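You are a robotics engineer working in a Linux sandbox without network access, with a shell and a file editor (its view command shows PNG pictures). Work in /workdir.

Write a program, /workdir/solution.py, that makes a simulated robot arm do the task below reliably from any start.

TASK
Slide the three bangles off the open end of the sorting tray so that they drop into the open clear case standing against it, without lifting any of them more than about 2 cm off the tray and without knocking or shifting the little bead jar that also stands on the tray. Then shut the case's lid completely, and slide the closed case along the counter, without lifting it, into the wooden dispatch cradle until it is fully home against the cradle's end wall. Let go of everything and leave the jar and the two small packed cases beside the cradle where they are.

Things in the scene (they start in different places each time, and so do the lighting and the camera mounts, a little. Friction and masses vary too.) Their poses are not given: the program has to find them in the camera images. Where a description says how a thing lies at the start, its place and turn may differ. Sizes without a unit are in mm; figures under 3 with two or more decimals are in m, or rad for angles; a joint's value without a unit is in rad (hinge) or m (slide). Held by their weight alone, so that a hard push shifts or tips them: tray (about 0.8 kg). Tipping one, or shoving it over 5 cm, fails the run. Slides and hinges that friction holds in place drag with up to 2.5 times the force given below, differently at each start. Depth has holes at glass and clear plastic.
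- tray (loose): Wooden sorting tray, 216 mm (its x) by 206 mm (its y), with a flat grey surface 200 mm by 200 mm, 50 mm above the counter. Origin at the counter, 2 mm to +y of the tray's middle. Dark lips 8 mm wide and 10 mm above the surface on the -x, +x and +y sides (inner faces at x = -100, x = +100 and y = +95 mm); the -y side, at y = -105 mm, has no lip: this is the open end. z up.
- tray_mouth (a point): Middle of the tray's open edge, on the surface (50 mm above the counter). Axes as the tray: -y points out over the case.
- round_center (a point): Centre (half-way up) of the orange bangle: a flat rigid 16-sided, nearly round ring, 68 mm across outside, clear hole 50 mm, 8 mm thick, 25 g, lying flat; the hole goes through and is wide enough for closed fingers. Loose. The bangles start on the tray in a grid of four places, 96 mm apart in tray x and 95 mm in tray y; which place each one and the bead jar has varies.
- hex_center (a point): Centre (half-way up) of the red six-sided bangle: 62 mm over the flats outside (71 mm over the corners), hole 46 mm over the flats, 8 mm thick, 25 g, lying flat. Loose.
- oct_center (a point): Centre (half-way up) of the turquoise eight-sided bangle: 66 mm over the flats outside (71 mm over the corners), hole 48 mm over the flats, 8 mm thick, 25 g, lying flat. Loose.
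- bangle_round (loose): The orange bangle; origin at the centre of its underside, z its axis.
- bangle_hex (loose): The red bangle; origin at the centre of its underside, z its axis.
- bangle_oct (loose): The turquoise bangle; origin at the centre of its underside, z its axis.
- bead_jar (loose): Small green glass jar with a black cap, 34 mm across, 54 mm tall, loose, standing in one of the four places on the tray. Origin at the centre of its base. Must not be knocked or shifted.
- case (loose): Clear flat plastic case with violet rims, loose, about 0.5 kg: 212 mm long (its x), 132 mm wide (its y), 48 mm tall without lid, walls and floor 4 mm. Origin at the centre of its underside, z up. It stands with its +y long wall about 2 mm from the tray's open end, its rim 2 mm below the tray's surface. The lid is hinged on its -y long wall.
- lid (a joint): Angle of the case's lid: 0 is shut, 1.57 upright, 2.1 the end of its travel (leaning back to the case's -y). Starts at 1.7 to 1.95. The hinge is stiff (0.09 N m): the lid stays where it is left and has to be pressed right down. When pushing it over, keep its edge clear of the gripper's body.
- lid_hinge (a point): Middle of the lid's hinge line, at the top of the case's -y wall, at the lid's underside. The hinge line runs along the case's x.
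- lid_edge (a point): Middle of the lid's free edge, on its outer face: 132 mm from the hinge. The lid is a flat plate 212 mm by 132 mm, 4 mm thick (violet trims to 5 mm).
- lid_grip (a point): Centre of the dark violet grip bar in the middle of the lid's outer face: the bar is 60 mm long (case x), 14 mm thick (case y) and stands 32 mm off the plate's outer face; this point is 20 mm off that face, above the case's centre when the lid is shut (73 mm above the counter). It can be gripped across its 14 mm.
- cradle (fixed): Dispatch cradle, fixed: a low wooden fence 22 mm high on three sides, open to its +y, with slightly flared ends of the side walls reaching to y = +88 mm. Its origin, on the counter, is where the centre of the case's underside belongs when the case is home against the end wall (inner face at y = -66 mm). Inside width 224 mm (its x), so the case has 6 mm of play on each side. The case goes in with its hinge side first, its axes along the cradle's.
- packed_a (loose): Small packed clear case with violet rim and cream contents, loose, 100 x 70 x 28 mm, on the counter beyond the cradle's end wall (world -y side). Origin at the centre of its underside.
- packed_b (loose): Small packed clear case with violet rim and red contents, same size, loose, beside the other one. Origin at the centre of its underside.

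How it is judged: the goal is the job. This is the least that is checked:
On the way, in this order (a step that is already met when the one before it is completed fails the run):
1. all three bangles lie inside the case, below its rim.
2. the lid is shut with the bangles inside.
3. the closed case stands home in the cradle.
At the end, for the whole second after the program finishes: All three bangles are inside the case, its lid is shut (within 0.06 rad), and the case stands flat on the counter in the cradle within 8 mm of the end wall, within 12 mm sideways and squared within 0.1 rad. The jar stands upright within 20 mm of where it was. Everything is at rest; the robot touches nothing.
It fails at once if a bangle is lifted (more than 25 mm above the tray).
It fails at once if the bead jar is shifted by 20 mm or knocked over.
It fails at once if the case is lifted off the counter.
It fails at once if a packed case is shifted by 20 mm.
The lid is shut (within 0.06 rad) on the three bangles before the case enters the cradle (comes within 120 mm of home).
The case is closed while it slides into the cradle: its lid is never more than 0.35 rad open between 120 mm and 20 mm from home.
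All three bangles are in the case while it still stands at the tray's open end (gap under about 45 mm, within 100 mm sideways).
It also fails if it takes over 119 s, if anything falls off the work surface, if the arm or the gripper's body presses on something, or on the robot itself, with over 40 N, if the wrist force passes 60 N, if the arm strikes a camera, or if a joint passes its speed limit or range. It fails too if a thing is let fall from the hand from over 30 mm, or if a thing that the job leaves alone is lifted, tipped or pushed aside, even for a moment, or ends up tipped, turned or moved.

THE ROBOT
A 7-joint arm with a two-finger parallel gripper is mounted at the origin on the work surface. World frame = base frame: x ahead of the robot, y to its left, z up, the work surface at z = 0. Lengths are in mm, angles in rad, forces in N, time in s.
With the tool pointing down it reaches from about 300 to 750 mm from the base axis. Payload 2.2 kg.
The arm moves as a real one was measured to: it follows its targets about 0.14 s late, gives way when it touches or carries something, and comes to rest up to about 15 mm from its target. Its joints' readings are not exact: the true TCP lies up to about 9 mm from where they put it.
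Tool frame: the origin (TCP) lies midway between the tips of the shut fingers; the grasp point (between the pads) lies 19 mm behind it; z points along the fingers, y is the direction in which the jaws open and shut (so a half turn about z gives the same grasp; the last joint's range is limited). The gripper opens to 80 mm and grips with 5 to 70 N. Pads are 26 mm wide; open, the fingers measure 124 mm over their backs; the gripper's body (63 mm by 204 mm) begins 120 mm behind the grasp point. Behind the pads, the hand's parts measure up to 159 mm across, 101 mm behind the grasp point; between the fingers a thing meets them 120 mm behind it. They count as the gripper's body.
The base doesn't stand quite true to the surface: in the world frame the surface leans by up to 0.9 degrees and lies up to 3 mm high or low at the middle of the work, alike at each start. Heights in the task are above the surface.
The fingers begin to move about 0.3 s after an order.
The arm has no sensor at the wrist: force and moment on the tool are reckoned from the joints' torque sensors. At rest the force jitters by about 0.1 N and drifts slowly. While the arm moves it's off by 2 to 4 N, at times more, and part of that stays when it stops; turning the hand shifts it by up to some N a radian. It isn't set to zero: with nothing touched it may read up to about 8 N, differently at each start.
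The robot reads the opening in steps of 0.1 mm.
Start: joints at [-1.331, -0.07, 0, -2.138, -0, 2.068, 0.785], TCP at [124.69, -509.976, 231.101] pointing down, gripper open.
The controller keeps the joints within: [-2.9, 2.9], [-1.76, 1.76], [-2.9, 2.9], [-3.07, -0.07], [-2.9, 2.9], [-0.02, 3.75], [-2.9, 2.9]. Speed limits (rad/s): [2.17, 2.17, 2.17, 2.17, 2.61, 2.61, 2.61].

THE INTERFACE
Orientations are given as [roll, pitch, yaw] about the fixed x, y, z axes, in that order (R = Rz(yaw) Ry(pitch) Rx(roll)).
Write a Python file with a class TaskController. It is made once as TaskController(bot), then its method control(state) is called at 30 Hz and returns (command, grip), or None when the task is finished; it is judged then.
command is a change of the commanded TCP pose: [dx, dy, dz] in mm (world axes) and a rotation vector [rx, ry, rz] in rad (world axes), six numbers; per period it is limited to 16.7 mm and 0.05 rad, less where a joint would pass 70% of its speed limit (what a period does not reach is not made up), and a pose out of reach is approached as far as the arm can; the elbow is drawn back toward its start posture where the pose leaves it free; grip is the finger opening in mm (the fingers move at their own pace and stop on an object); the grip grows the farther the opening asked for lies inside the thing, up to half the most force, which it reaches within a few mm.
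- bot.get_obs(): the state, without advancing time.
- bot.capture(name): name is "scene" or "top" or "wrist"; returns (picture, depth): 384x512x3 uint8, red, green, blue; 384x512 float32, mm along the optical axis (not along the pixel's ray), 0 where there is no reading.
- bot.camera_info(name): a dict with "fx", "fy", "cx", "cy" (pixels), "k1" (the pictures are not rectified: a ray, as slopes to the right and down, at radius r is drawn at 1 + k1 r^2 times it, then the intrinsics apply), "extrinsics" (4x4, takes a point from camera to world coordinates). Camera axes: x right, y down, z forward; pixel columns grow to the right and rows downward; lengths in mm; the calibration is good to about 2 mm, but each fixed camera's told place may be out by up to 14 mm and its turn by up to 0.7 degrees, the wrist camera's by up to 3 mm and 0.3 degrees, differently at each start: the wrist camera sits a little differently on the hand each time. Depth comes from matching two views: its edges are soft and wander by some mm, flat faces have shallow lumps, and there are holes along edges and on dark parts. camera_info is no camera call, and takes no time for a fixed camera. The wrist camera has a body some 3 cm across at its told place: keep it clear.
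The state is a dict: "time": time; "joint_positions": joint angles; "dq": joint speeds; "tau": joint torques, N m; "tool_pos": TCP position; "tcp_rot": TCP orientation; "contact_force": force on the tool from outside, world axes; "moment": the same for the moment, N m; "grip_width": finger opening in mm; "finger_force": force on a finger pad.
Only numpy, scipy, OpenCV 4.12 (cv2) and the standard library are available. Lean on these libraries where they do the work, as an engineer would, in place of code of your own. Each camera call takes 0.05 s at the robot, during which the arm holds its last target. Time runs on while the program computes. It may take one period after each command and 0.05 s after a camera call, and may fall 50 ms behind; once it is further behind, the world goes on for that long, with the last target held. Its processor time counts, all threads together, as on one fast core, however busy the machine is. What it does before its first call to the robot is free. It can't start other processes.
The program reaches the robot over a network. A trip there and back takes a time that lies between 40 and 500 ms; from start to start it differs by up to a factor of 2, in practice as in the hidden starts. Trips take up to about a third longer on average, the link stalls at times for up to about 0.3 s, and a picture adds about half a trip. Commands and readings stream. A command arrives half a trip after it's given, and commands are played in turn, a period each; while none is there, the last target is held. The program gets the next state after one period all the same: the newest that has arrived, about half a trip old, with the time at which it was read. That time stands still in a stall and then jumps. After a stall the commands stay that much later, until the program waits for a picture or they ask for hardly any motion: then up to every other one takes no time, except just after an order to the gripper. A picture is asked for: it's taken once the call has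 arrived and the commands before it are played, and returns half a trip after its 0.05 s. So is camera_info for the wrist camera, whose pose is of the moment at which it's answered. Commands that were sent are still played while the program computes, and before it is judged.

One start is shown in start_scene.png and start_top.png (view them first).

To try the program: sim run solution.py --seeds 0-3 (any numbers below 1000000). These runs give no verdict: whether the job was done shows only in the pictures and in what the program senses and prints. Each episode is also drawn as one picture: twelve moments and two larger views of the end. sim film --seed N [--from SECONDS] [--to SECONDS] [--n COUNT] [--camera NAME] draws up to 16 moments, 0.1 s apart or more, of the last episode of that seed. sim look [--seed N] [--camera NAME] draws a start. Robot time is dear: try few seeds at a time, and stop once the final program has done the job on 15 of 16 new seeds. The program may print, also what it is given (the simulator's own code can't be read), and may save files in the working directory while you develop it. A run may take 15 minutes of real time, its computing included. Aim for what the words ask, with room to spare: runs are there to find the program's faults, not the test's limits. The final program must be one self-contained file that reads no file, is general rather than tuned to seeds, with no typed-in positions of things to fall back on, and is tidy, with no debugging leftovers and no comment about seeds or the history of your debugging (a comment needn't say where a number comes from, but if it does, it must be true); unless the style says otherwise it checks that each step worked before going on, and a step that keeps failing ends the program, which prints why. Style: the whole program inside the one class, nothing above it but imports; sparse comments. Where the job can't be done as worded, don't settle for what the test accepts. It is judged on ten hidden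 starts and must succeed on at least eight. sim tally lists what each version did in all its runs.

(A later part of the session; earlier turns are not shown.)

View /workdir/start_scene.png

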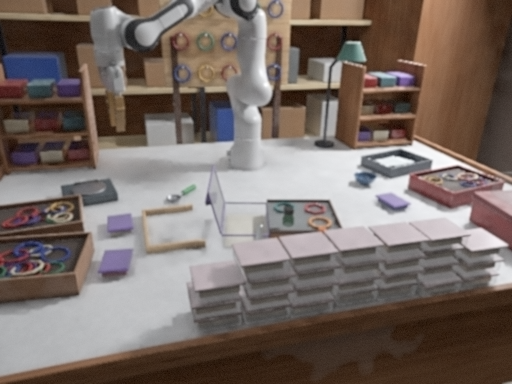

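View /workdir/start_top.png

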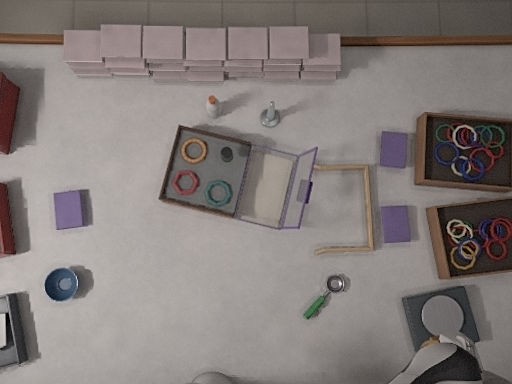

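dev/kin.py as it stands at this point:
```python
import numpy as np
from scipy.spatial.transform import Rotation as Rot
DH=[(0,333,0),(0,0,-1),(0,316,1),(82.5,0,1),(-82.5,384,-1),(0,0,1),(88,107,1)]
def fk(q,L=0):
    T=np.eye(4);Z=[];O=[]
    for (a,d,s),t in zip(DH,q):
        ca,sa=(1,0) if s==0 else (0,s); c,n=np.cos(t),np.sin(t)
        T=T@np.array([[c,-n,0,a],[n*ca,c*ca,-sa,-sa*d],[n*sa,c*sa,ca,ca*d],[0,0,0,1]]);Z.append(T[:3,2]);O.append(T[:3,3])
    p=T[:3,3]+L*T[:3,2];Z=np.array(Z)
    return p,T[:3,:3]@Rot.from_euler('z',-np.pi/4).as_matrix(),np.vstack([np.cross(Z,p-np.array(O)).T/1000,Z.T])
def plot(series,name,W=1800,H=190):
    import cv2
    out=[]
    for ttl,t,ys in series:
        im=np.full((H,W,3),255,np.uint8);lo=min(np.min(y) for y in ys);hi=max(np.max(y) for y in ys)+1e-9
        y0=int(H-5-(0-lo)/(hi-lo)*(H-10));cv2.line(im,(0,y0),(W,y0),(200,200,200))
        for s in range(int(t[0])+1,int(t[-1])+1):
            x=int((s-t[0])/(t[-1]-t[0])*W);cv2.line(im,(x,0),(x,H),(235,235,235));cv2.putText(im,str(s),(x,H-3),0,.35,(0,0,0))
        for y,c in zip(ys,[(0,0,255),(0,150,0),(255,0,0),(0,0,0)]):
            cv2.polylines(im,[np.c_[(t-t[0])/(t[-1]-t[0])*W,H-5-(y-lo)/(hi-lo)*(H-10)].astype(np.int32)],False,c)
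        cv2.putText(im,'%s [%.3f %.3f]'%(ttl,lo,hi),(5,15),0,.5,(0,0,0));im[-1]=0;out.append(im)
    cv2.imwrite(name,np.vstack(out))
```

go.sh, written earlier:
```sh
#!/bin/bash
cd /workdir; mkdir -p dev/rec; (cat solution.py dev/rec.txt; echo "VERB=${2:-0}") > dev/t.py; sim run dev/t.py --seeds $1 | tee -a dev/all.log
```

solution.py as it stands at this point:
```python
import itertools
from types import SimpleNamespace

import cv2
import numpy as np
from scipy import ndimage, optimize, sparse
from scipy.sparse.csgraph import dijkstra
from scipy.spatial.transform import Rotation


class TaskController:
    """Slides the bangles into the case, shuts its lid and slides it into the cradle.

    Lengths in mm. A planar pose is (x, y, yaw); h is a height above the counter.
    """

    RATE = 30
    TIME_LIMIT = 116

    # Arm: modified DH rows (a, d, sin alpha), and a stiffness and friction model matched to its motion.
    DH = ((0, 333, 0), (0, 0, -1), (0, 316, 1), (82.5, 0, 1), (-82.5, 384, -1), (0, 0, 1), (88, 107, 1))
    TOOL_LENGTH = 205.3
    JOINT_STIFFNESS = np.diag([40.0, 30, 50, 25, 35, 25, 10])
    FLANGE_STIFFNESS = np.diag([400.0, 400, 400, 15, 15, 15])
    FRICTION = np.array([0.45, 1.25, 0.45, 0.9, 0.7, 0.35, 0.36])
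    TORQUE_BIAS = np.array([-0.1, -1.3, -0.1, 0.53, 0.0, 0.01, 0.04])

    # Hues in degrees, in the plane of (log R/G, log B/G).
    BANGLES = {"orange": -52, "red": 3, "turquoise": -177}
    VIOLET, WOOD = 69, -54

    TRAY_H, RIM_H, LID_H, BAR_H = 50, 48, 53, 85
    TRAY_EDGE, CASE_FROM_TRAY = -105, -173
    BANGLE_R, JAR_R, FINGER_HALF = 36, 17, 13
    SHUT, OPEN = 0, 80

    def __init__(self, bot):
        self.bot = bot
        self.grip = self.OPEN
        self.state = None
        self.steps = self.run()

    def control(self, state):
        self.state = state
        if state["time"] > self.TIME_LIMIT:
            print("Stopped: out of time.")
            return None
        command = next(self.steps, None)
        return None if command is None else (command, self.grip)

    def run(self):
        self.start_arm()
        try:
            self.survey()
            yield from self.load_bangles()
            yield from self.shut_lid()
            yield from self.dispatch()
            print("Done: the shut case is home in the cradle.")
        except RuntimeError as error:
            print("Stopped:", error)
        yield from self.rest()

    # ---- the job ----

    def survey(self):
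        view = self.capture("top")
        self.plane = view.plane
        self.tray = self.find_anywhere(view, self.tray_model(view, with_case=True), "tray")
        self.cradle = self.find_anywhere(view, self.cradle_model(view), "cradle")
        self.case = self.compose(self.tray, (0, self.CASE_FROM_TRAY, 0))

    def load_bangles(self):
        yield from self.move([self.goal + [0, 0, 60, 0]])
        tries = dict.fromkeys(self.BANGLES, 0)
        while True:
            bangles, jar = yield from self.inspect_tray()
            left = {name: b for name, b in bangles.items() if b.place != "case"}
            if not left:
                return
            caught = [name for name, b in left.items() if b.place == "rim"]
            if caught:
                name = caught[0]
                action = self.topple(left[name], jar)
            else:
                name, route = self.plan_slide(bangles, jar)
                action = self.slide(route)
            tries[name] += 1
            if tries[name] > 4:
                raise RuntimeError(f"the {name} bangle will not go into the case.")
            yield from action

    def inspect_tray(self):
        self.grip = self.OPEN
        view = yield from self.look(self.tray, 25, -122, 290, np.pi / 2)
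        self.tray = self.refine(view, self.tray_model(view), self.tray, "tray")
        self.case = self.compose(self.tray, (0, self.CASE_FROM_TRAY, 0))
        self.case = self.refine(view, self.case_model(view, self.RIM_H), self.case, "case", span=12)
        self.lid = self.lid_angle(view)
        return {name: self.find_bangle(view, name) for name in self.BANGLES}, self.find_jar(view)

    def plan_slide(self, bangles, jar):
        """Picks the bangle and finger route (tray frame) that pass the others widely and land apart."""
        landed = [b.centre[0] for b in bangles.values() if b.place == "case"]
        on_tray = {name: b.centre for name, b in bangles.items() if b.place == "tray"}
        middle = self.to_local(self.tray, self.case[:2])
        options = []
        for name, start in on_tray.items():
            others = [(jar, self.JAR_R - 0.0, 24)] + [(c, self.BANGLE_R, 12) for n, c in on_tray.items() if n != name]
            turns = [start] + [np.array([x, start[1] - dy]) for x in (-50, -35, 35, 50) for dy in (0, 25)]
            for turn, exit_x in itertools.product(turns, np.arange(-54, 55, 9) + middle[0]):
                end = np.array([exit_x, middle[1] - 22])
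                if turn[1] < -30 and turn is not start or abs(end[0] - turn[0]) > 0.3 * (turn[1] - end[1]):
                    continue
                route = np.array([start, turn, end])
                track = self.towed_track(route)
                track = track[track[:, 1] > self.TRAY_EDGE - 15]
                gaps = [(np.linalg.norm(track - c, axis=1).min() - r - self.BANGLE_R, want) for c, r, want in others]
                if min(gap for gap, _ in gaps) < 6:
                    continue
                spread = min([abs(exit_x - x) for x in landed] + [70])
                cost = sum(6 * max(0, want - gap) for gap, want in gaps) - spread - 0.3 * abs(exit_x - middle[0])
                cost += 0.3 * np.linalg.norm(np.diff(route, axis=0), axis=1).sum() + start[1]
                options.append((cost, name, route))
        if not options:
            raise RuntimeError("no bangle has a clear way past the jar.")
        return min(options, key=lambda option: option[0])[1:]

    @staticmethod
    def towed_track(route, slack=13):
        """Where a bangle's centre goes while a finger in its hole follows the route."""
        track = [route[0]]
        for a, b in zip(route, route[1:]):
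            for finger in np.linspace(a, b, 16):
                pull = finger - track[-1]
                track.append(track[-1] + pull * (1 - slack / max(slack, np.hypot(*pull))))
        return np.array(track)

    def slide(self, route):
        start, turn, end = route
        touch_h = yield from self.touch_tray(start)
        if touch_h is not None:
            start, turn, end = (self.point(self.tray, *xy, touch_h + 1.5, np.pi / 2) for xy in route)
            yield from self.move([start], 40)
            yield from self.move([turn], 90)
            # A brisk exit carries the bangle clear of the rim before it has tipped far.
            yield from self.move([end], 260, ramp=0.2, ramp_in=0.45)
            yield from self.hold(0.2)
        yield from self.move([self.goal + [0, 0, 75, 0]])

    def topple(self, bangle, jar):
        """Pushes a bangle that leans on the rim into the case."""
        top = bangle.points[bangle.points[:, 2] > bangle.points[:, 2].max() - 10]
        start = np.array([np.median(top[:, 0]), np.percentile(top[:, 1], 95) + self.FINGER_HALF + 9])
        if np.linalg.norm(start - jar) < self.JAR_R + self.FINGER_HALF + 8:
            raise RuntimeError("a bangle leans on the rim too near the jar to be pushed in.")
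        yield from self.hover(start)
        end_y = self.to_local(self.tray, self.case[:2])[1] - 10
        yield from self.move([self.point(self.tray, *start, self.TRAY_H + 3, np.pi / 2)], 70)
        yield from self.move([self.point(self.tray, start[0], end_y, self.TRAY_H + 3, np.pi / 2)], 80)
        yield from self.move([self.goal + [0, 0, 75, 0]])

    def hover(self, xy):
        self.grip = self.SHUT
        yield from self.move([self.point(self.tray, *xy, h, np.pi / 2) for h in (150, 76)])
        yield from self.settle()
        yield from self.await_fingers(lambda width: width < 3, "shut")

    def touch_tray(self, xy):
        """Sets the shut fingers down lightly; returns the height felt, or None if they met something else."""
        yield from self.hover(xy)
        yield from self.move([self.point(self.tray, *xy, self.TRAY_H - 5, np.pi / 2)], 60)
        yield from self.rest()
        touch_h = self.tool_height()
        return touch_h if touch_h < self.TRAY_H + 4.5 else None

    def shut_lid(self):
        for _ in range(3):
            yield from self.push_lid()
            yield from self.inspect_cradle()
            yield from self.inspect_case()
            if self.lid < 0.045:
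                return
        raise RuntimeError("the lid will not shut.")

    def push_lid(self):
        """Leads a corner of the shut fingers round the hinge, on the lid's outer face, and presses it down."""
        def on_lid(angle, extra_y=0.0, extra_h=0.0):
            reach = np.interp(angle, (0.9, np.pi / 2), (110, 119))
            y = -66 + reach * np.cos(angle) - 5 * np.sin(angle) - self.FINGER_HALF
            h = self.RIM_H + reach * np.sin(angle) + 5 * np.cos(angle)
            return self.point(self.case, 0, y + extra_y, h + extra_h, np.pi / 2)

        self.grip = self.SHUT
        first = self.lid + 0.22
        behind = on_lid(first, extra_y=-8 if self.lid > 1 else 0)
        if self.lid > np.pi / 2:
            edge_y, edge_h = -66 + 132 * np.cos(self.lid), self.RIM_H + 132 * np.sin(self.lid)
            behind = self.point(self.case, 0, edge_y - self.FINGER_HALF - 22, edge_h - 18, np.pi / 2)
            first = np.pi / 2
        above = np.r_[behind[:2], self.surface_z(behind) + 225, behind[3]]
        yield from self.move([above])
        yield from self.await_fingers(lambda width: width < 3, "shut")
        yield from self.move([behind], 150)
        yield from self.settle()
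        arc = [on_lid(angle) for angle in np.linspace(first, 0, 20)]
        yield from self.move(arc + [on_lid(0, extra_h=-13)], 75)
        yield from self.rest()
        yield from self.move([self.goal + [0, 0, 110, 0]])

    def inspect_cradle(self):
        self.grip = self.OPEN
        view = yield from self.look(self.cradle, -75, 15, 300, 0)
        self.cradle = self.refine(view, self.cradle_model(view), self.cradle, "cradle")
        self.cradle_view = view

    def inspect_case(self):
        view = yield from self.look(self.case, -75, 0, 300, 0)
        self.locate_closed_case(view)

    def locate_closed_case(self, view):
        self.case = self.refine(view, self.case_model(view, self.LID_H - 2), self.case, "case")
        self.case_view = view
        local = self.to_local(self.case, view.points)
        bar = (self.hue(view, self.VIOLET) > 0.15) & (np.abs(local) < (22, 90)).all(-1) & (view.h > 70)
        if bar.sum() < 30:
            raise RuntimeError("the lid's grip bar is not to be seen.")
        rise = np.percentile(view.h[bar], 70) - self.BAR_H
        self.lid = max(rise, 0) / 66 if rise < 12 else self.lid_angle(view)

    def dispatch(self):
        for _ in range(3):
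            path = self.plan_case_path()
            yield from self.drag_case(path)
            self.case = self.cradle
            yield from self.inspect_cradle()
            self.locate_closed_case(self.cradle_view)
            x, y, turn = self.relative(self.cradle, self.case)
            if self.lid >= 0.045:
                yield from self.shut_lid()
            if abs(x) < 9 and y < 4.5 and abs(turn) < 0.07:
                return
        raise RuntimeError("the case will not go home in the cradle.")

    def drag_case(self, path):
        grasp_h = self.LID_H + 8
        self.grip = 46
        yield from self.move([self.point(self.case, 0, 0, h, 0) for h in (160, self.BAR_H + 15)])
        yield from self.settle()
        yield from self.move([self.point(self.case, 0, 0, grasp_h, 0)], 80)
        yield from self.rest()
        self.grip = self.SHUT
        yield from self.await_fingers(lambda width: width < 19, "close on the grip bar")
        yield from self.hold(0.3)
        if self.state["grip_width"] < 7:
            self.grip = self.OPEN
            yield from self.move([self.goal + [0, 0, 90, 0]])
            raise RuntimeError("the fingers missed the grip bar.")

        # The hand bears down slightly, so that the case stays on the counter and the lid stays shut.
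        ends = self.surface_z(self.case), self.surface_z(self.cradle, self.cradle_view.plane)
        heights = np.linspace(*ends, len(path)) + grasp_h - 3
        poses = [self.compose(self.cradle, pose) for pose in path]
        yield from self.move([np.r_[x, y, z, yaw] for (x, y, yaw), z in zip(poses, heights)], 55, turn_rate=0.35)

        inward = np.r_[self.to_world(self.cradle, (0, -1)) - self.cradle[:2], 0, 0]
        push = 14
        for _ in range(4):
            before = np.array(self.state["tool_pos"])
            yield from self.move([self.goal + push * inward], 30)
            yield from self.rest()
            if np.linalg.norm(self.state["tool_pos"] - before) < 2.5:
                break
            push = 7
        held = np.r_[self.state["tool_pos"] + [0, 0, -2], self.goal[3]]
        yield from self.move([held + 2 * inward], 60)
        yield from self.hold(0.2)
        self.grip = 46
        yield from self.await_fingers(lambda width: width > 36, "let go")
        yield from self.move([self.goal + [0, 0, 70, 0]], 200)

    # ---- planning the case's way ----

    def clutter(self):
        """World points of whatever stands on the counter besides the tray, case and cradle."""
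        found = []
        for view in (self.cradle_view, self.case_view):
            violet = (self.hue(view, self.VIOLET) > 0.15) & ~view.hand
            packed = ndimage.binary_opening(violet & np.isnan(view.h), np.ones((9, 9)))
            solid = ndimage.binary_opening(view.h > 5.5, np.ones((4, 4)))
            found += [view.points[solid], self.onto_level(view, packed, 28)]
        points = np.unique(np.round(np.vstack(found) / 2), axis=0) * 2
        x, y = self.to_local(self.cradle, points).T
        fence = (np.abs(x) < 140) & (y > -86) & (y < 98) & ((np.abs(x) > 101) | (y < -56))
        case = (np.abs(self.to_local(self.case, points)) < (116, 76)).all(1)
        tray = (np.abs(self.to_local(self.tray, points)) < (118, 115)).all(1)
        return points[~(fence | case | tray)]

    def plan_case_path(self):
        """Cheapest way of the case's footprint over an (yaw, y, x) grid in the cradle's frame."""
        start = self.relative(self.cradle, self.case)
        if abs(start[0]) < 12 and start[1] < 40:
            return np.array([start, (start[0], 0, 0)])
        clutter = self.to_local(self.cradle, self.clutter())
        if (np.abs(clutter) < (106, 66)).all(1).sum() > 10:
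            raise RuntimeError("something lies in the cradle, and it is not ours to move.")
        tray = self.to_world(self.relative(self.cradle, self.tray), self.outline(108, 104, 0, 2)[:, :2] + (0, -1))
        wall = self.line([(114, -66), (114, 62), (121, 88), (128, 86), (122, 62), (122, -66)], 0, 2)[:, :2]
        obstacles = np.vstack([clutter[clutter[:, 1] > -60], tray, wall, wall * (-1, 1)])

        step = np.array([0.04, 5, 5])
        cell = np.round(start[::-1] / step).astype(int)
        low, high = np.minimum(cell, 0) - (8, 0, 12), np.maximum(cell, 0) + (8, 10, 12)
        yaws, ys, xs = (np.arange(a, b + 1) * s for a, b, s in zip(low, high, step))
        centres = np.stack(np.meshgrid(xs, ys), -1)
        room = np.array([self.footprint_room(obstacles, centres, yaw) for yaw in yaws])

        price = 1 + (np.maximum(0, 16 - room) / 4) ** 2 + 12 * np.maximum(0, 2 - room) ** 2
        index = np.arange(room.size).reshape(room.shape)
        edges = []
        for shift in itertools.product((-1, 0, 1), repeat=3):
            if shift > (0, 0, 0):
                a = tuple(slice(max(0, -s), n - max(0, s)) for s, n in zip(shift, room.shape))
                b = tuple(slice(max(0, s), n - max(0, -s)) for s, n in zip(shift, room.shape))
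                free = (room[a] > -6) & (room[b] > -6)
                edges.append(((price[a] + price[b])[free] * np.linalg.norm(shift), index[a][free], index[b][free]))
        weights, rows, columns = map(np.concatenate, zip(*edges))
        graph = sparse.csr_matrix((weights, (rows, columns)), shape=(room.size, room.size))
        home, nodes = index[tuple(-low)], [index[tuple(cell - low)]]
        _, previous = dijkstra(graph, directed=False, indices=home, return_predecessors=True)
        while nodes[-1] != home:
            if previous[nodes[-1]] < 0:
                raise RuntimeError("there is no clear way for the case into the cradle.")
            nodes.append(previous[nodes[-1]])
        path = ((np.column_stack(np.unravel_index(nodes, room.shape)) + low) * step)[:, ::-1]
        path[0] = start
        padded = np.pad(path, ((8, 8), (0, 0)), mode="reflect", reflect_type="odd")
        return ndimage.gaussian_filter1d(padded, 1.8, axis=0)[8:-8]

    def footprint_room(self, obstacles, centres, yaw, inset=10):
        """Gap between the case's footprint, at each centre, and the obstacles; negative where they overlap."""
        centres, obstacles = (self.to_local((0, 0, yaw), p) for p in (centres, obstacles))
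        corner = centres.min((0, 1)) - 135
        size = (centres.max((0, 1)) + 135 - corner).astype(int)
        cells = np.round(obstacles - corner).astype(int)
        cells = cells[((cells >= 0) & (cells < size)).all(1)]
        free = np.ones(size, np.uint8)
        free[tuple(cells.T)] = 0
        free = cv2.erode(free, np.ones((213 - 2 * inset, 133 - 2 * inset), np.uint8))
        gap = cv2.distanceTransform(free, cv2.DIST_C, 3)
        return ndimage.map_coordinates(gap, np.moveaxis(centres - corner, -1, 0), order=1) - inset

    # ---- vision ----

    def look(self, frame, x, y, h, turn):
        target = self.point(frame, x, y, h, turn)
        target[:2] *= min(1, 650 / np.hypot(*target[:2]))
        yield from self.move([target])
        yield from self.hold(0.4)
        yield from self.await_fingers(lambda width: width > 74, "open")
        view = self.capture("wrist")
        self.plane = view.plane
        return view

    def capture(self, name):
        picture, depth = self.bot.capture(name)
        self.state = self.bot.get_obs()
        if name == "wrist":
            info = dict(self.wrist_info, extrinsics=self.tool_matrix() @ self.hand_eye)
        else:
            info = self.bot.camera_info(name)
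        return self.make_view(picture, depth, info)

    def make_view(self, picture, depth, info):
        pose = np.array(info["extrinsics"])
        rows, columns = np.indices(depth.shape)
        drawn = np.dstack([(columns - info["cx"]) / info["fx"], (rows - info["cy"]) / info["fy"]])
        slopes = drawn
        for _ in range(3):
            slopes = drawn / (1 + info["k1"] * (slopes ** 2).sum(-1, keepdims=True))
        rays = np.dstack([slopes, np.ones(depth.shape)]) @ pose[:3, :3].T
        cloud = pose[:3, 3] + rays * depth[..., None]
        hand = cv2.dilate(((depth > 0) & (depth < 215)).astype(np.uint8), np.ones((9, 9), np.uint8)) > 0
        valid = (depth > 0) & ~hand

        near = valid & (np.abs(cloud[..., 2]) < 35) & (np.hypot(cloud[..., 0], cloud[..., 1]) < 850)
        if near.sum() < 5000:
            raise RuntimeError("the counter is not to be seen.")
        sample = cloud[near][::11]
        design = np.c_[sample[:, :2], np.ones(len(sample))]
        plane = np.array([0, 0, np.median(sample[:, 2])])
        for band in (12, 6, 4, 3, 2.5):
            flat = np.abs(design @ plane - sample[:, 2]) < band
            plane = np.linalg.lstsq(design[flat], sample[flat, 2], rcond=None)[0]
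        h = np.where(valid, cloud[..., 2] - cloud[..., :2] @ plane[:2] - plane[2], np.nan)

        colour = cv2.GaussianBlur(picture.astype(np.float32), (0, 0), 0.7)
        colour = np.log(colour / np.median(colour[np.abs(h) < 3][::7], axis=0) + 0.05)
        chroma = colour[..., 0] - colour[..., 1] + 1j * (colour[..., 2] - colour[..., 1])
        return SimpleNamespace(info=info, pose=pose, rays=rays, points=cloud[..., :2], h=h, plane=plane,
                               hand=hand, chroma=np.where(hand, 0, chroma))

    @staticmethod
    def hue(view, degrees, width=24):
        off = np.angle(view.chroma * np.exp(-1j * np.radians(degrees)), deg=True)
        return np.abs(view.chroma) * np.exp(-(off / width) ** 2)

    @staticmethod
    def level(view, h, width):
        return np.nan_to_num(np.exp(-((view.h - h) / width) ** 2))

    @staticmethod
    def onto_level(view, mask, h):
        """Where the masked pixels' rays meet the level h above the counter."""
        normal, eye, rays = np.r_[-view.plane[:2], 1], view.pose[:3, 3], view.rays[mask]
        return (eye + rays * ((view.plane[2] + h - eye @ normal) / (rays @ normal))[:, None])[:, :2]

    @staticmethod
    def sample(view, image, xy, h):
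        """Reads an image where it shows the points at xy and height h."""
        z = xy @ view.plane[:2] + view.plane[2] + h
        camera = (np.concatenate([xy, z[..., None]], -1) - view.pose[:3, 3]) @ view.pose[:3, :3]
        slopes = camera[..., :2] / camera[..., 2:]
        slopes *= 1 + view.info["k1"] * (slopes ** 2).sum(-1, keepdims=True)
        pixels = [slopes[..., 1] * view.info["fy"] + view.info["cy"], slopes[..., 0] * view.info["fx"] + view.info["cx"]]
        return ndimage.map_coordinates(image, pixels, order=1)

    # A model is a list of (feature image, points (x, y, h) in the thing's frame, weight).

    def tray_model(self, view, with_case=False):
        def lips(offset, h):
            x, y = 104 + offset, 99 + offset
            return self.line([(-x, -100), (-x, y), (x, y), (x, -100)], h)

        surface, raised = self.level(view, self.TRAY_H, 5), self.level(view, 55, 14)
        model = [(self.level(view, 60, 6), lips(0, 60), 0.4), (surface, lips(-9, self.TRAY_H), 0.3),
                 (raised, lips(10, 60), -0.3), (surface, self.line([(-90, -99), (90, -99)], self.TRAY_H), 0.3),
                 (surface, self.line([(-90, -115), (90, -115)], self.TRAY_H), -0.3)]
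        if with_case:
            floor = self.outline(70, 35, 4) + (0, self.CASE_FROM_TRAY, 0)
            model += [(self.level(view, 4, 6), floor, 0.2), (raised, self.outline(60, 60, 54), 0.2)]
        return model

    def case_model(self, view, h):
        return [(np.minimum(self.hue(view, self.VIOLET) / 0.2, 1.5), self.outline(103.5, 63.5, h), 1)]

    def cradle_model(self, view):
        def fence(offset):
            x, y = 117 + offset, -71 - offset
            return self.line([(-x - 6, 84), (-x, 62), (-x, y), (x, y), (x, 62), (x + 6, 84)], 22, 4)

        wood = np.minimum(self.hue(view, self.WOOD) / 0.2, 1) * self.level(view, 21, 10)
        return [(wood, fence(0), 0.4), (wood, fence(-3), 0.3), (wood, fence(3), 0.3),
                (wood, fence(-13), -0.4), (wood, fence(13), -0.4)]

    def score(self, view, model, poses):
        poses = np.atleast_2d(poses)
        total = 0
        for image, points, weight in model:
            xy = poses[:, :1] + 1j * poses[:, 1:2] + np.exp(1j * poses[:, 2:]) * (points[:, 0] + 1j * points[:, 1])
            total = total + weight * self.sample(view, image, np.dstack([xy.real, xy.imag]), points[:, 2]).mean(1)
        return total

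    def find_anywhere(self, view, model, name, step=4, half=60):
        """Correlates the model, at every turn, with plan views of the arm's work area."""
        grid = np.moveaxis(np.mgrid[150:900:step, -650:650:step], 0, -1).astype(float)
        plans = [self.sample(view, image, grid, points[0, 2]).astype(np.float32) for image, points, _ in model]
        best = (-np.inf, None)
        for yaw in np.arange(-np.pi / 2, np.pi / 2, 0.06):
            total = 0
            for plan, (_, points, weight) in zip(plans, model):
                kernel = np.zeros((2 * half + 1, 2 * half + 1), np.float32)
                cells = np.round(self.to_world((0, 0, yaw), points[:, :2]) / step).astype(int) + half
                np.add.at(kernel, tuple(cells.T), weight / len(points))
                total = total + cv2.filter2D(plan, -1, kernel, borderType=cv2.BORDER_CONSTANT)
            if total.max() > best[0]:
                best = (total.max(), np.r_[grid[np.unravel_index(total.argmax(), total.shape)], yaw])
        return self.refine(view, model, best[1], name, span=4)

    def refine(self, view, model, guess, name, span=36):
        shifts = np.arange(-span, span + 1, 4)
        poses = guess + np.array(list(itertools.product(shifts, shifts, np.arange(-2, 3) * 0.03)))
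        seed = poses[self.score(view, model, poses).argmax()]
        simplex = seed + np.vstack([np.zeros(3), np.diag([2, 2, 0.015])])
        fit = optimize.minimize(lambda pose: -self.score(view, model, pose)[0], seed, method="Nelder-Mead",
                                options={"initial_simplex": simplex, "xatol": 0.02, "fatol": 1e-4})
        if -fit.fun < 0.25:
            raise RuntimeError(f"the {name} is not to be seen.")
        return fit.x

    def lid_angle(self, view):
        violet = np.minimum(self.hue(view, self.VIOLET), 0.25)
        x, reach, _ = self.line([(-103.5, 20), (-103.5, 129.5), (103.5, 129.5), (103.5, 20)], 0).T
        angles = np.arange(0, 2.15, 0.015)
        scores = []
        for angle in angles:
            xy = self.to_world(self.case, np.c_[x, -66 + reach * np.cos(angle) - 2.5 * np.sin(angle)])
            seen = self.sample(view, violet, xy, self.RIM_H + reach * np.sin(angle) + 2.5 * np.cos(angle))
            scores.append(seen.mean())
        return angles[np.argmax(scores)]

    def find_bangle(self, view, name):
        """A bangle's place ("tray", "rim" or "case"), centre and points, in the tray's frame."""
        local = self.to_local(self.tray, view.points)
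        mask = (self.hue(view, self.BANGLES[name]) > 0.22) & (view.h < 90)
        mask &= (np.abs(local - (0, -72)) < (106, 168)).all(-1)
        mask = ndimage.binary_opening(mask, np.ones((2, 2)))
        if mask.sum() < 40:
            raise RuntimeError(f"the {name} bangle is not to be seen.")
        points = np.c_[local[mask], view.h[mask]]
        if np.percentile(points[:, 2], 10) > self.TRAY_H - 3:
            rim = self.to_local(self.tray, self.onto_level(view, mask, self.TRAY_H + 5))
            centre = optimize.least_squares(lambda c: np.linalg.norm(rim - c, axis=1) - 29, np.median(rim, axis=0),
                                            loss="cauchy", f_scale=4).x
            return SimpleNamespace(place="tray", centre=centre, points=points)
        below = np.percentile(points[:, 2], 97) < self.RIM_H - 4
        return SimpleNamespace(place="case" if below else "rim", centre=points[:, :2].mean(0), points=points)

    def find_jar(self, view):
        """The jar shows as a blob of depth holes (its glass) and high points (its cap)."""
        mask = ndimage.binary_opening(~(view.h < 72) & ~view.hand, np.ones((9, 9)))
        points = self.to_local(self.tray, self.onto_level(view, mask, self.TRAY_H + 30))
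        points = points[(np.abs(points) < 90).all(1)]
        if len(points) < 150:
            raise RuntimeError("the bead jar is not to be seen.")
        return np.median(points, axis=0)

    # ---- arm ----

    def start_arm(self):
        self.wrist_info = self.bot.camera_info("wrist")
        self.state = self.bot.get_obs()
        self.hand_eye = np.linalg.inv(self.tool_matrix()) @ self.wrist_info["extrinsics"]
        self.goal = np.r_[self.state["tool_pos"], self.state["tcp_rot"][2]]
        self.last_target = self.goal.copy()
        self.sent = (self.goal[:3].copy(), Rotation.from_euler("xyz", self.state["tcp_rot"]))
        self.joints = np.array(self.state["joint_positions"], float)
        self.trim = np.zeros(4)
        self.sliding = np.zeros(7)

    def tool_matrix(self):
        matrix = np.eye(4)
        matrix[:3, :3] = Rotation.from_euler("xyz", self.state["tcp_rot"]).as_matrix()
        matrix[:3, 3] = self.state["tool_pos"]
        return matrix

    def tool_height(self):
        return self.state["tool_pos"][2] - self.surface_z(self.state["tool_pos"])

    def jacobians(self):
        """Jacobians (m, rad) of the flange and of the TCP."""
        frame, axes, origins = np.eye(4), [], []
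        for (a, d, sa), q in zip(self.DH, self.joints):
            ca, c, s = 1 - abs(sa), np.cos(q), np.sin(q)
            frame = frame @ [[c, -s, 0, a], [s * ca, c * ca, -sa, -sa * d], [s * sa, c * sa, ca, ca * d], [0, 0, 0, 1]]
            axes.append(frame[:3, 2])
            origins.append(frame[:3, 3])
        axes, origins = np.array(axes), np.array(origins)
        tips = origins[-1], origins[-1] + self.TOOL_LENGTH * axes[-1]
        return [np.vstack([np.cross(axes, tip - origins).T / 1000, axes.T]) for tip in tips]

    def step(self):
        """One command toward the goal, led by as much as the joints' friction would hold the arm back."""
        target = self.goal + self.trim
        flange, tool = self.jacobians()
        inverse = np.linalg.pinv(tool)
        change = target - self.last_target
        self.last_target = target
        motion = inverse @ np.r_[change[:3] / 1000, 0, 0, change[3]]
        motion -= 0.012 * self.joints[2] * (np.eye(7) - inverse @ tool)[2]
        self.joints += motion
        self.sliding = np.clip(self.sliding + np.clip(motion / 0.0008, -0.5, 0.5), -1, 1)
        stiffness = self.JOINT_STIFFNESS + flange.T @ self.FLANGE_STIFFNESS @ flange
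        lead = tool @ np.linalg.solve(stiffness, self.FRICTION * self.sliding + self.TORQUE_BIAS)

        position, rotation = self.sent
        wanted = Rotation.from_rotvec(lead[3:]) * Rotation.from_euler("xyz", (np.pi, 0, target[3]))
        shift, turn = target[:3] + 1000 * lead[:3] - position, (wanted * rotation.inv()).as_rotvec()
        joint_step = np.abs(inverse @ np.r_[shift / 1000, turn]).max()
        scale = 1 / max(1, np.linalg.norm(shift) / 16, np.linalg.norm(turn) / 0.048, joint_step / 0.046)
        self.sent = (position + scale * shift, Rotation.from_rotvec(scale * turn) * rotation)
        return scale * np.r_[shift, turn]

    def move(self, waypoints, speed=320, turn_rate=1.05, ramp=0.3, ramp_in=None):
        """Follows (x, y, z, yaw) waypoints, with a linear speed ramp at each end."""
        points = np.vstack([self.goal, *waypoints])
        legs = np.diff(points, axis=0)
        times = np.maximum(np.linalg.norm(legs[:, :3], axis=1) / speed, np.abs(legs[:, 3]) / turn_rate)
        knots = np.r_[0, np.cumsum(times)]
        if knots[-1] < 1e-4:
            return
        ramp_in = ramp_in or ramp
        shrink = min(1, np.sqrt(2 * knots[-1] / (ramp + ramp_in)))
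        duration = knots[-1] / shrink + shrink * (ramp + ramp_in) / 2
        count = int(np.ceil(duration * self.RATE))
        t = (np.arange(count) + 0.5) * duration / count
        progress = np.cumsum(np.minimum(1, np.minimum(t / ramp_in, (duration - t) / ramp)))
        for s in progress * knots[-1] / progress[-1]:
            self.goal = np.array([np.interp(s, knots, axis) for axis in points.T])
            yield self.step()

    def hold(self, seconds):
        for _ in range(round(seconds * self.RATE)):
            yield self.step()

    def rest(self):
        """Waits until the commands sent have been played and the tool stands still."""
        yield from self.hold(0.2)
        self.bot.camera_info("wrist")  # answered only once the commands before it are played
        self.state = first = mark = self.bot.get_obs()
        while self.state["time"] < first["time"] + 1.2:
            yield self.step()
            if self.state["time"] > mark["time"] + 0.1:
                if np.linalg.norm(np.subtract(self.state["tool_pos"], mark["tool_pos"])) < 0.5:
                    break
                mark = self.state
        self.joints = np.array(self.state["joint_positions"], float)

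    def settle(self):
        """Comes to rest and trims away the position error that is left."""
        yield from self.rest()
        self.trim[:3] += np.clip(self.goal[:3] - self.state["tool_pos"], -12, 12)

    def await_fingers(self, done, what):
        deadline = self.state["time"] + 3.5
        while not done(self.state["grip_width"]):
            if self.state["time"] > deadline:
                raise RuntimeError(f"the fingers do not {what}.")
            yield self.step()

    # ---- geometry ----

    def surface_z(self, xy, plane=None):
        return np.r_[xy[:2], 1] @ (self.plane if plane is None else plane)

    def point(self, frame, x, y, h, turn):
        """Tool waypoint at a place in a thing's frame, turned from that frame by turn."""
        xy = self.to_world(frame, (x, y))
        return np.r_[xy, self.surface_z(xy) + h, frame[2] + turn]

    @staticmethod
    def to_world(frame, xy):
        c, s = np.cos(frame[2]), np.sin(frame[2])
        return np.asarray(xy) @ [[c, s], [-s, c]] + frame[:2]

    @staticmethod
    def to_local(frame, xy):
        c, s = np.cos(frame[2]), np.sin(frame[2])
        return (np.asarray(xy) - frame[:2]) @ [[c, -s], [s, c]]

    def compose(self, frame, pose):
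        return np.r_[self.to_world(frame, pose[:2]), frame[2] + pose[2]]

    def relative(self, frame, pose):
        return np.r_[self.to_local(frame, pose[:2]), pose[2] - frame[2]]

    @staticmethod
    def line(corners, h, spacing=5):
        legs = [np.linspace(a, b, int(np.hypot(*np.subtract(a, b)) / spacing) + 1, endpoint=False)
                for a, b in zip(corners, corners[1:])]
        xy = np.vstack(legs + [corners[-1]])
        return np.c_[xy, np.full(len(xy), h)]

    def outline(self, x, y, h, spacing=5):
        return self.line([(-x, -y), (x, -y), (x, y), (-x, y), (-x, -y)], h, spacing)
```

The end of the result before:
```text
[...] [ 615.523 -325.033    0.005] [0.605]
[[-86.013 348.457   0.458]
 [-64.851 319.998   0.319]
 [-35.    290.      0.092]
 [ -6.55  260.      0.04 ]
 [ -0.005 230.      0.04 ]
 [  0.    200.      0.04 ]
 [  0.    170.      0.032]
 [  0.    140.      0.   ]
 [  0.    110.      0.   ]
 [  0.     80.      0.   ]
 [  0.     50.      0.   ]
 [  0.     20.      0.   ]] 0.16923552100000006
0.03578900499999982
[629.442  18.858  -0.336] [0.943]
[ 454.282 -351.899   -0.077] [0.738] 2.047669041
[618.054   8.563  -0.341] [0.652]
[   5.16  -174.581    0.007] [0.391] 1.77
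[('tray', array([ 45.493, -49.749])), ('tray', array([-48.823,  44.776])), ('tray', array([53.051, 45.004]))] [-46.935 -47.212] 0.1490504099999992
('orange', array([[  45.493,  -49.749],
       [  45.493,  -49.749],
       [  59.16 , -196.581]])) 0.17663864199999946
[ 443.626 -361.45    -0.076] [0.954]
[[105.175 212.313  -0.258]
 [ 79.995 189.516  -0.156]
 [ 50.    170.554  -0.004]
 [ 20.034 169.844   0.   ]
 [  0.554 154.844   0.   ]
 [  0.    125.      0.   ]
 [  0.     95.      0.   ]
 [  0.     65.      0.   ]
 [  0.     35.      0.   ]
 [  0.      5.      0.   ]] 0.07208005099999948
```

```bash
cd /workdir && sed -i 's|np.minimum(self.hue(view, self.VIOLET) / 0.2, 1.5)|np.minimum(self.hue(view, self.VIOLET) / 0.1, 3)|; s/span=36/span=40/; s/self.JAR_R - 0.0/self.JAR_R/' solution.py && dev/go.sh 1 1
```

```text
seed 1: ran (40.14 s, 3.23 s of it while the program computed)
  peaks (forces smoothed over 0.04 s; joint_speed as a share of its limit): {'wrist_N': 2.14, 'joint_speed': 0.44}
  printed:
    0.6 tray [433.11 205.23] 0.462 d [-0.89 -0.77] score 0.92
    0.6 cradle [ 602.96 -302.03] 0.003 d [ 0.96 -0.03] score 0.71
    7.6 tray [448.33 179.86] 0.467 d [ 15.23 -25.36] score 0.96
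    7.6 case [528.8   20.62] 0.465 d [ 2.55 -4.78] score 0.90
    7.6 o:tray[-51. -54.] h59 r:tray[-50.  45.] h59 t:tray[ 50. -43.] h59 jar [44.  41.8] lid 1.74 case [   0.12 -178.42   -0.  ]
    7.6 route orange [ -51.  -54.  -51.  -54.  -54. -200.]
    9.5   rest h 71.1 [-2.9 -3.5 -4.9] [-7.7  6.3  0.1] 0.505
    11.0   rest h 49.7 [2.5 1.3 4.7] [-6.3  7.7  1.5] 0.505
    11.0 touch 49.7 err [2.5 1.3 4.7] trim [2.9 3.5 4.9 0. ]
    15.1 tray [450.65 176.72] 0.464 d [ 2.32 -3.14] score 0.81
    15.1 case [528.05  19.52] 0.466 d [ 0.02 -2.47] score 0.89
    15.1 o:tray[-51. -53.] h59 r:tray[-50.  49.] h59 t:tray[ 49. -40.] h59 jar [43.9 45.6] lid 1.77 case [  -1.09 -175.22    0.  ]
    15.1 route orange [ -51.  -53.  -51.  -53.  -55. -197.]
    17.2   rest h 76.0 [0.1 1.9 0. ] [-8.6  7.1  0.3] 0.505
    18.7   rest h 49.9 [ 2.9 -0.3  4.9] [-9.4  6.4  2.1] 0.505
    18.7 touch 49.9 err [ 2.9 -0.3  4.9] trim [2.8 1.6 4.9 0. ]
    22.6 tray [449.17 178.97] 0.464 d [-1.48  2.24] score 0.71
    22.6 case [527.67  19.34] 0.462 d [ 1.1  -4.91] score 0.83
    22.6 o:tray[-52. -62.] h59 r:tray[-50.  46.] h59 t:tray[ 49. -42.] h59 jar [43.9 42.9] lid 1.77 case [  -1.21 -177.88   -0.  ]
    22.6 route orange [ -52.  -62.  -52.  -62.  -55. -200.]
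    24.7   rest h 75.8 [-0.2  0.5 -0.2] [-6.6  7.5 -0.2] 0.505
    26.2   rest h 50.0 [ 3.1 -0.8  5. ] [-8.8  7.   0.9] 0.505
    26.2 touch 50.0 err [ 3.1 -0.8  5. ] trim [3.1 1.  5.1 0. ]
    30.3 tray [450.69 176.24] 0.467 d [ 1.53 -2.73] score 0.69
    30.3 case [527.71  20.25] 0.454 d [-0.9  -1.53] score 0.88
    30.3 o:tray[-52. -63.] h59 r:tray[-50.  49.] h59 t:tray[ 49. -40.] h59 jar [43.8 45.6] lid 1.78 case [  -1.49 -173.96   -0.01]
    30.3 route orange [ -52.  -63.  -52.  -63.  -55. -196.]
    32.2   rest h 75.9 [-0.1  0.2 -0.1] [-8.6  6.1 -0.5] 0.505
    33.7   rest h 50.1 [ 3.2 -0.9  5.1] [-9.4  7.2 -0.7] 0.505
    33.7 touch 50.1 err [ 3.2 -0.9  5.1] trim [3.2 0.8 5.2 0. ]
    37.7 tray [450.33 176.75] 0.468 d [-0.36  0.51] score 0.67
    37.7 case [528.25  19.37] 0.469 d [-0.13 -2.98] score 0.83
    37.7 o:tray[-52. -64.] h59 r:tray[-50.  49.] h59 t:tray[ 49. -40.] h59 jar [44.  45.1] lid 1.77 case [  -1.46 -175.6     0.  ]
    37.7 route orange [ -52.  -64.  -52.  -64.  -55. -198.]
    Stopped: the orange bangle will not go into the case.
    38.6   rest h 294.5 [ 2.9 -0.1  4.5] [-7.4  7.6 -1. ] 79.992
    rec 049be9d3
seed 1 drawn, picture: /workdir/pics/film_3_1.png
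1 run
```

```bash
cd /workdir && cat > dev/v.py <<'E'
import pickle,sys;sys.path.insert(0,'.');sys.path.insert(0,'dev')
from solution import *
from kin import plot
log,caps,fits,paths=pickle.load(open('dev/rec/%s.pkl'%sys.argv[1],'rb'));c=TaskController(None)
ims=[]
sel=[int(a) for a in sys.argv[2].split(',')] if len(sys.argv)>2 and sys.argv[2]!='-' else range(len(caps))
S=2 if len(sel)<=4 else 1
for i in sel:
    v=c.make_view(*caps[i]);im=cv2.resize(caps[i][0][...,::-1],None,fx=S,fy=S,interpolation=cv2.INTER_CUBIC)
    R,C=np.indices(v.h.shape).astype(float)
    for k,n,p,ms in fits:
        if k==i:
            m=ms[0];xy=c.to_world(p,m[:,:2])
            for a,b in zip(c.sample(v,C,xy,m[:,2]),c.sample(v,R,xy,m[:,2])): cv2.circle(im,(int((a+.5)*S),int((b+.5)*S)),S-1,(0,255,0),-1)
    cv2.putText(im,str(i%len(caps)),(5,20),0,.7,(0,0,255),2);ims.append(im)
W=2 if S==2 else 4
while len(ims)%W: ims.append(ims[0]*0)
cv2.imwrite('m.png',np.vstack([np.hstack(ims[k:k+W]) for k in range(0,len(ims),W)]))
t=np.array([l[0]['time'] for l in log]);P=np.array([l[0]['tool_pos'] for l in log]);G=np.array([l[1] for l in log]);F=np.array([l[0]['contact_force'] for l in log])
if len(sys.argv)>3:
    m=(t>float(sys.argv[3]))&(t<float(sys.argv[4]));Y=np.array([l[0]['tcp_rot'] for l in log]);Y[:,0]=Y[:,0]%(2*np.pi)-np.pi
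    zc=float(sys.argv[5]) if len(sys.argv)>5 else 80
    plot([('x',t[m],[P[m,0],G[m,0]]),('y',t[m],[P[m,1],G[m,1]]),('z',t[m],[np.minimum(P[m,2],zc),np.minimum(G[m,2],zc)]),('F',t[m],list((F[m]-F[m][0]).T)),('rp',t[m],list(Y[m,:2].T)),('yaw',t[m],[Y[m,2],G[m,3]]),('grip',t[m],[np.array([l[0]['grip_width'] for l in log])[m],np.array([l[0]['finger_force'] for l in log])[m]])],'m2.png',1600,160)
E
python3 dev/v.py 049be9d3 1,2 15.5 21; sim film --seed 1 --from 17.5 --to 20.7 --n 12 --camera wrist
```

View /workdir/m.png

View /workdir/m2.png

```text
picture: /workdir/pics/part_0_1.png
```

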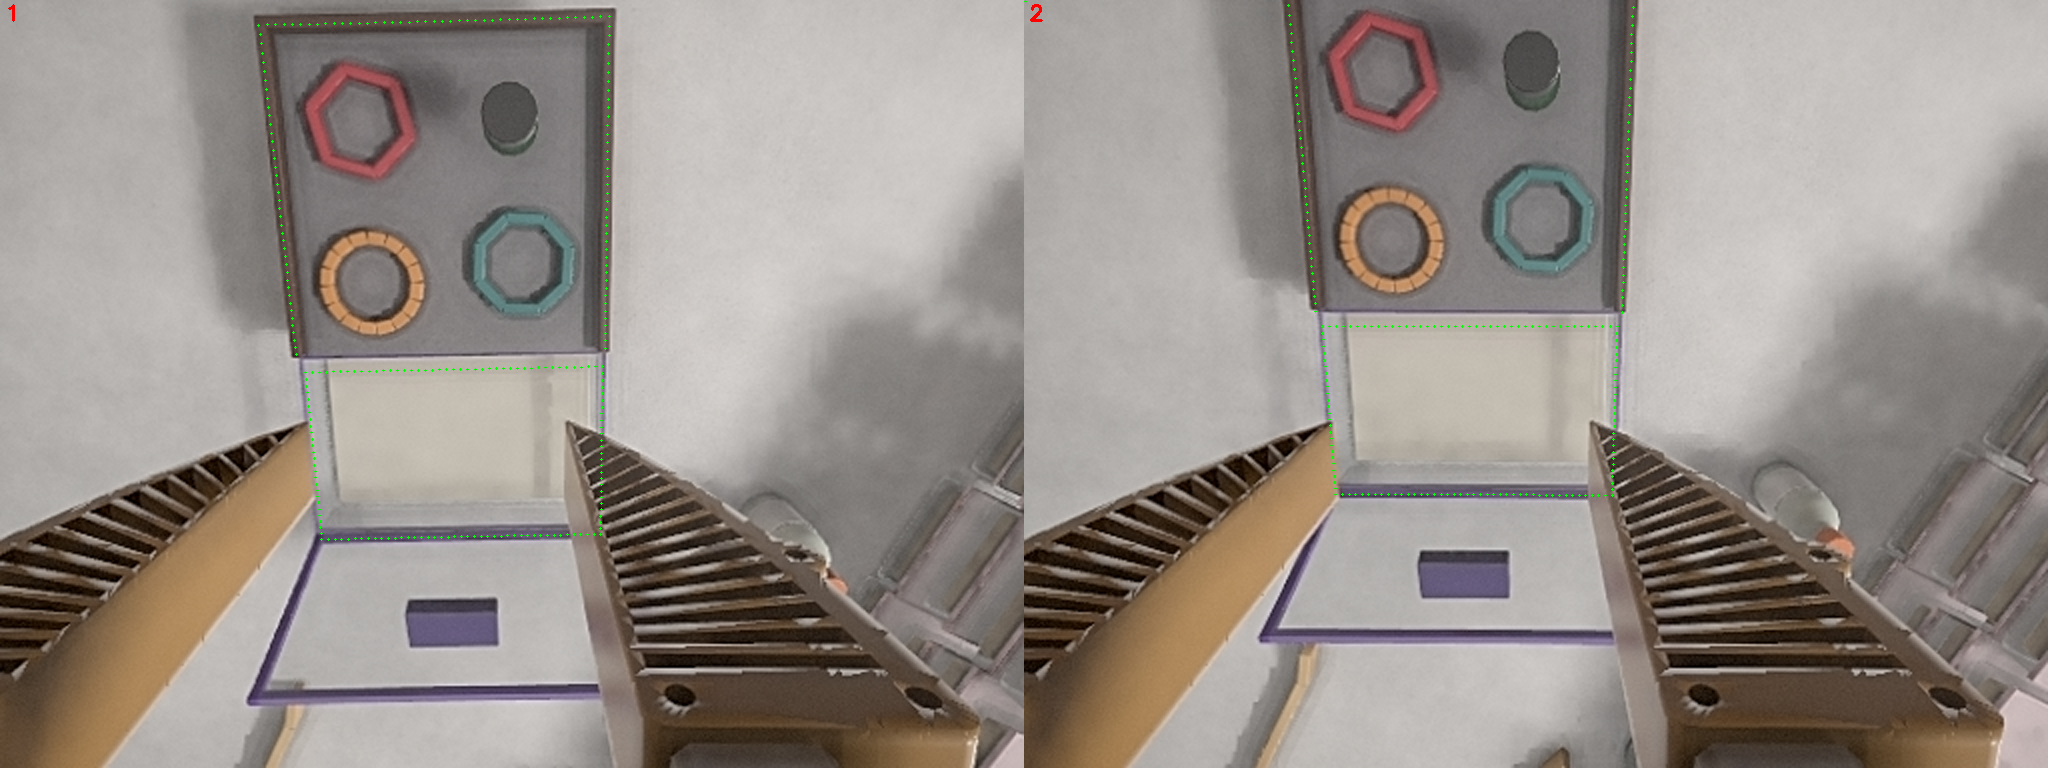

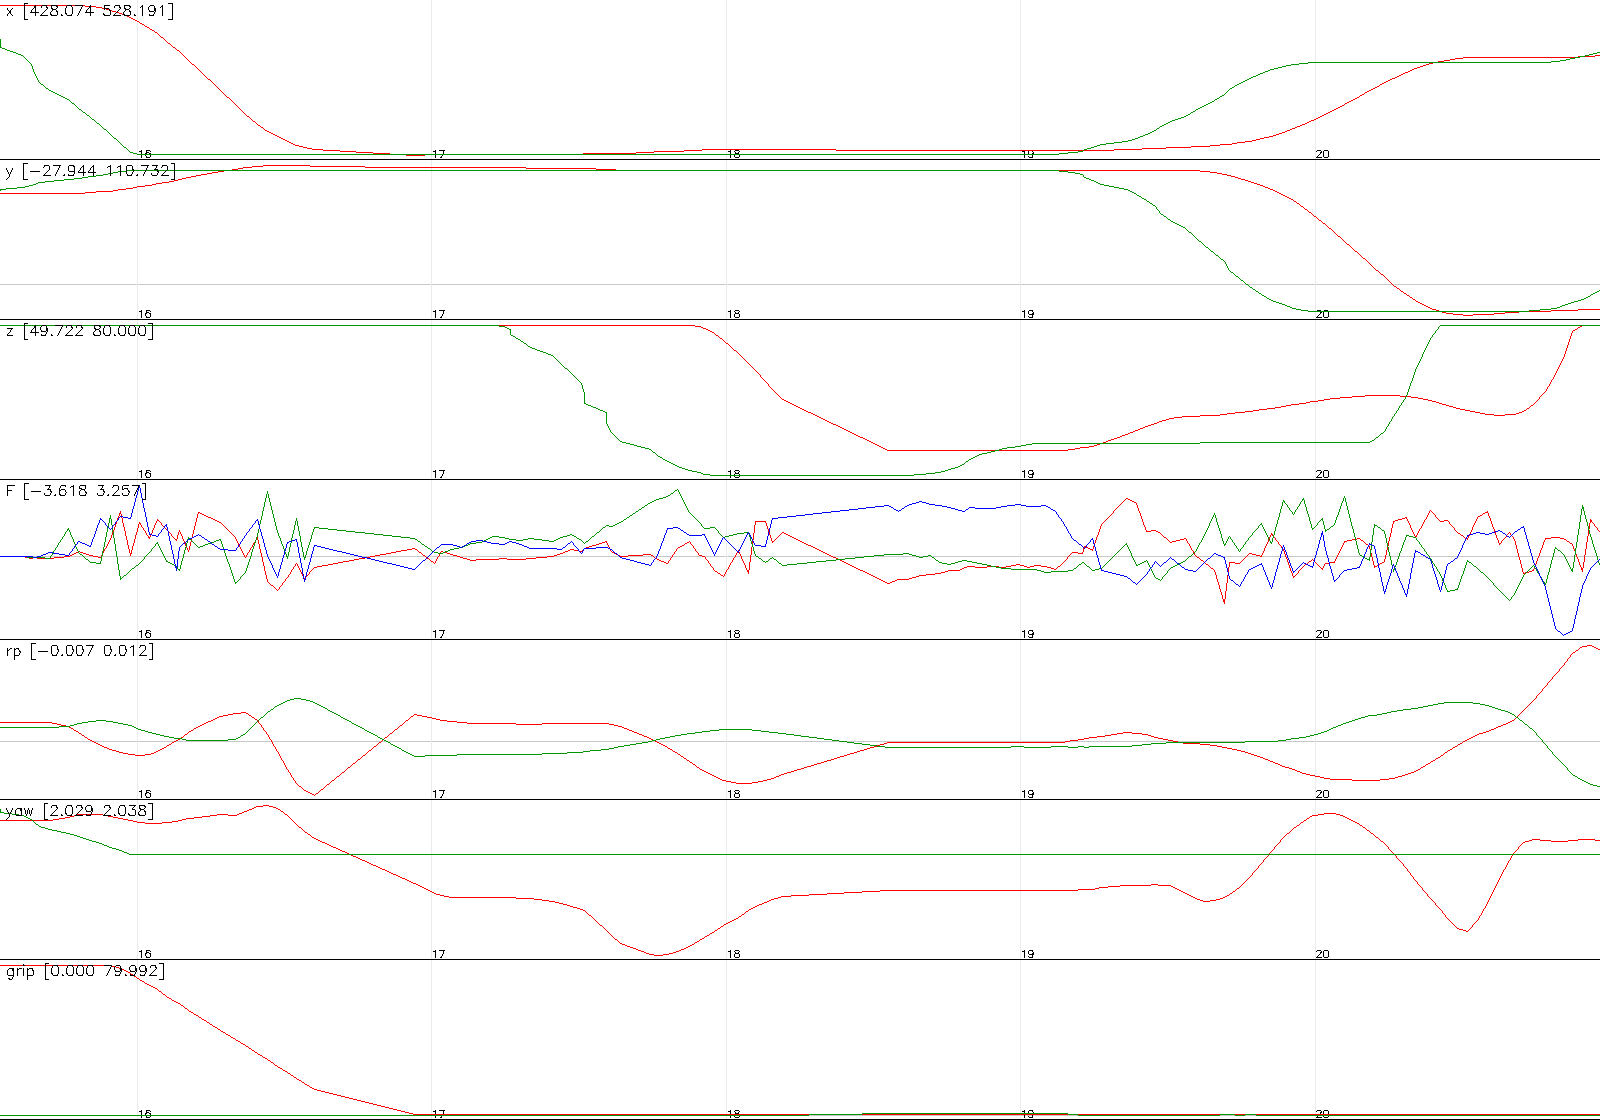

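```bash
cd /workdir && python3 - <<'E'
s=open('solution.py').read()
s=s.replace('''    def settle(self):
        """Comes to rest and trims away the position error that is left."""
        yield from self.rest()
        self.trim[:3] += np.clip(self.goal[:3] - self.state["tool_pos"], -12, 12)

''','').replace("        self.trim = np.zeros(4)\n","").replace("self.goal + self.trim","self.goal")
s=s.replace("        yield from self.settle()\n","        yield from self.hold(0.2)\n")
s=s.replace('''    def case_model(self, view, h):
        return [(np.minimum(self.hue(view, self.VIOLET) / 0.1, 3), self.outline(103.5, 63.5, h), 1)]
''','''    def case_model(self, view, shut):
        rim = self.line([(-106, -60), (-106, 66), (106, 66), (106, -60)], self.RIM_H - 1)
        points = self.outline(104, 64, self.LID_H - 1) if shut else rim
        return [(np.minimum(self.hue(view, self.VIOLET) / 0.1, 3), points, 1)]
''').replace("self.case_model(view, self.RIM_H)","self.case_model(view, shut=False)").replace("self.case_model(view, self.LID_H - 2)","self.case_model(view, shut=True)")
s=s.replace("touch_h + 1.5","touch_h + 0.5").replace("25, -122, 290","25, -112, 295")
open('solution.py','w').write(s)
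E
sed -i "s/s.trim.copy()/0/; s/,'trim',s.trim.round(1)//" dev/rec.txt; dev/go.sh 1 1
```

```text
seed 1: ran (45.02 s, 3.44 s of it while the program computed)
  peaks (forces smoothed over 0.04 s; joint_speed as a share of its limit): {'wrist_N': 15.37, 'joint_speed': 0.43}
  printed:
    0.6 tray [433.11 205.23] 0.462 d [-0.89 -0.77] score 0.92
    0.6 cradle [ 602.96 -302.03] 0.003 d [ 0.96 -0.03] score 0.71
    7.6 tray [448.13 180.69] 0.462 d [ 15.02 -24.54] score 0.96
    7.6 case [524.57  28.25] 0.470 d [-0.63  2.44] score 0.49
    7.6 o:tray[-51. -55.] h59 r:tray[-50.  44.] h59 t:tray[ 50. -44.] h59 jar [43.8 41.1] lid 1.84 case [   0.52 -170.53    0.01]
    7.6 route orange [ -51.  -55.  -51.  -55.  -53. -193.]
    10.8   rest h 49.1 [ 1.1 -2.   4.1] [-9.   7.2  7.6] 0.505
    10.8 touch 49.1 err [ 1.1 -2.   4.1]
    14.7 tray [448.86 180.59] 0.468 d [ 0.73 -0.1 ] score 0.82
    14.7 case [524.44  27.42] 0.463 d [-2.4   1.26] score 0.63
    14.7 o:case[ -62. -154.] h13 r:tray[-50.  44.] h59 t:tray[ 49. -44.] h59 jar [43.5 41.1] lid 1.86 case [  -1.57 -170.79   -0.  ]
    14.7 route turquoise [  49.  -44.   49.  -44.   52. -193.]
    17.9   rest h 49.9 [ 1.  -1.2  4.9] [-9.2  7.2  4.7] 0.505
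    17.9 touch 49.9 err [ 1.  -1.2  4.9]
    21.9 tray [450.04 178.22] 0.471 d [ 1.18 -2.37] score 0.96
    21.9 case [523.85  27.62] 0.457 d [-4.73  3.54] score 0.62
    21.9 o:case[ -63. -151.] h13 r:tray[-50.  47.] h59 t:case[  30. -164.] h13 jar [43.1 43.5] lid 1.86 case [  -2.61 -167.69   -0.01]
    21.9 route red [ -50.   47.  -50.   47.  -21. -190.]
    25.0   rest h 50.5 [ 1.8 -1.9  5.5] [-9.7  6.4  7.7] 0.505
    25.0 touch 50.5 err [ 1.8 -1.9  5.5]
    29.4 tray [449.76 179.44] 0.464 d [-0.28  1.22] score 0.83
    29.4 case [524.07  28.24] 0.472 d [-3.15  3.49] score 0.54
    29.4 o:case[ -64. -157.] h13 r:case[ -38. -143.] h24 t:case[  32. -166.] h14 jar [43.8 42.6] lid 1.84 case [  -1.25 -168.47    0.01]
    36.3   rest h 51.2 [ 2.1  0.3 11.2] [-10.7   7.3   8.4] 0.505
    40.1 cradle [ 614.51 -325.69] 0.000 d [ 11.55 -23.65] score 0.94
    42.5 case [522.7   31.91] 0.461 d [-1.38  3.67] score 3.00
    42.5 closed: lid 0.000 in cradle [-91.76 357.6    0.46] at tray [  -0.84 -164.58   -0.  ]
    Stopped: there is no clear way for the case into the cradle.
    43.4   rest h 299.3 [-4.3 -1.3  0.8] [ 0.5  8.5 -0.5] 79.992
    rec 049be9d3
seed 1 drawn, picture: /workdir/pics/film_4_1.png
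1 run
```

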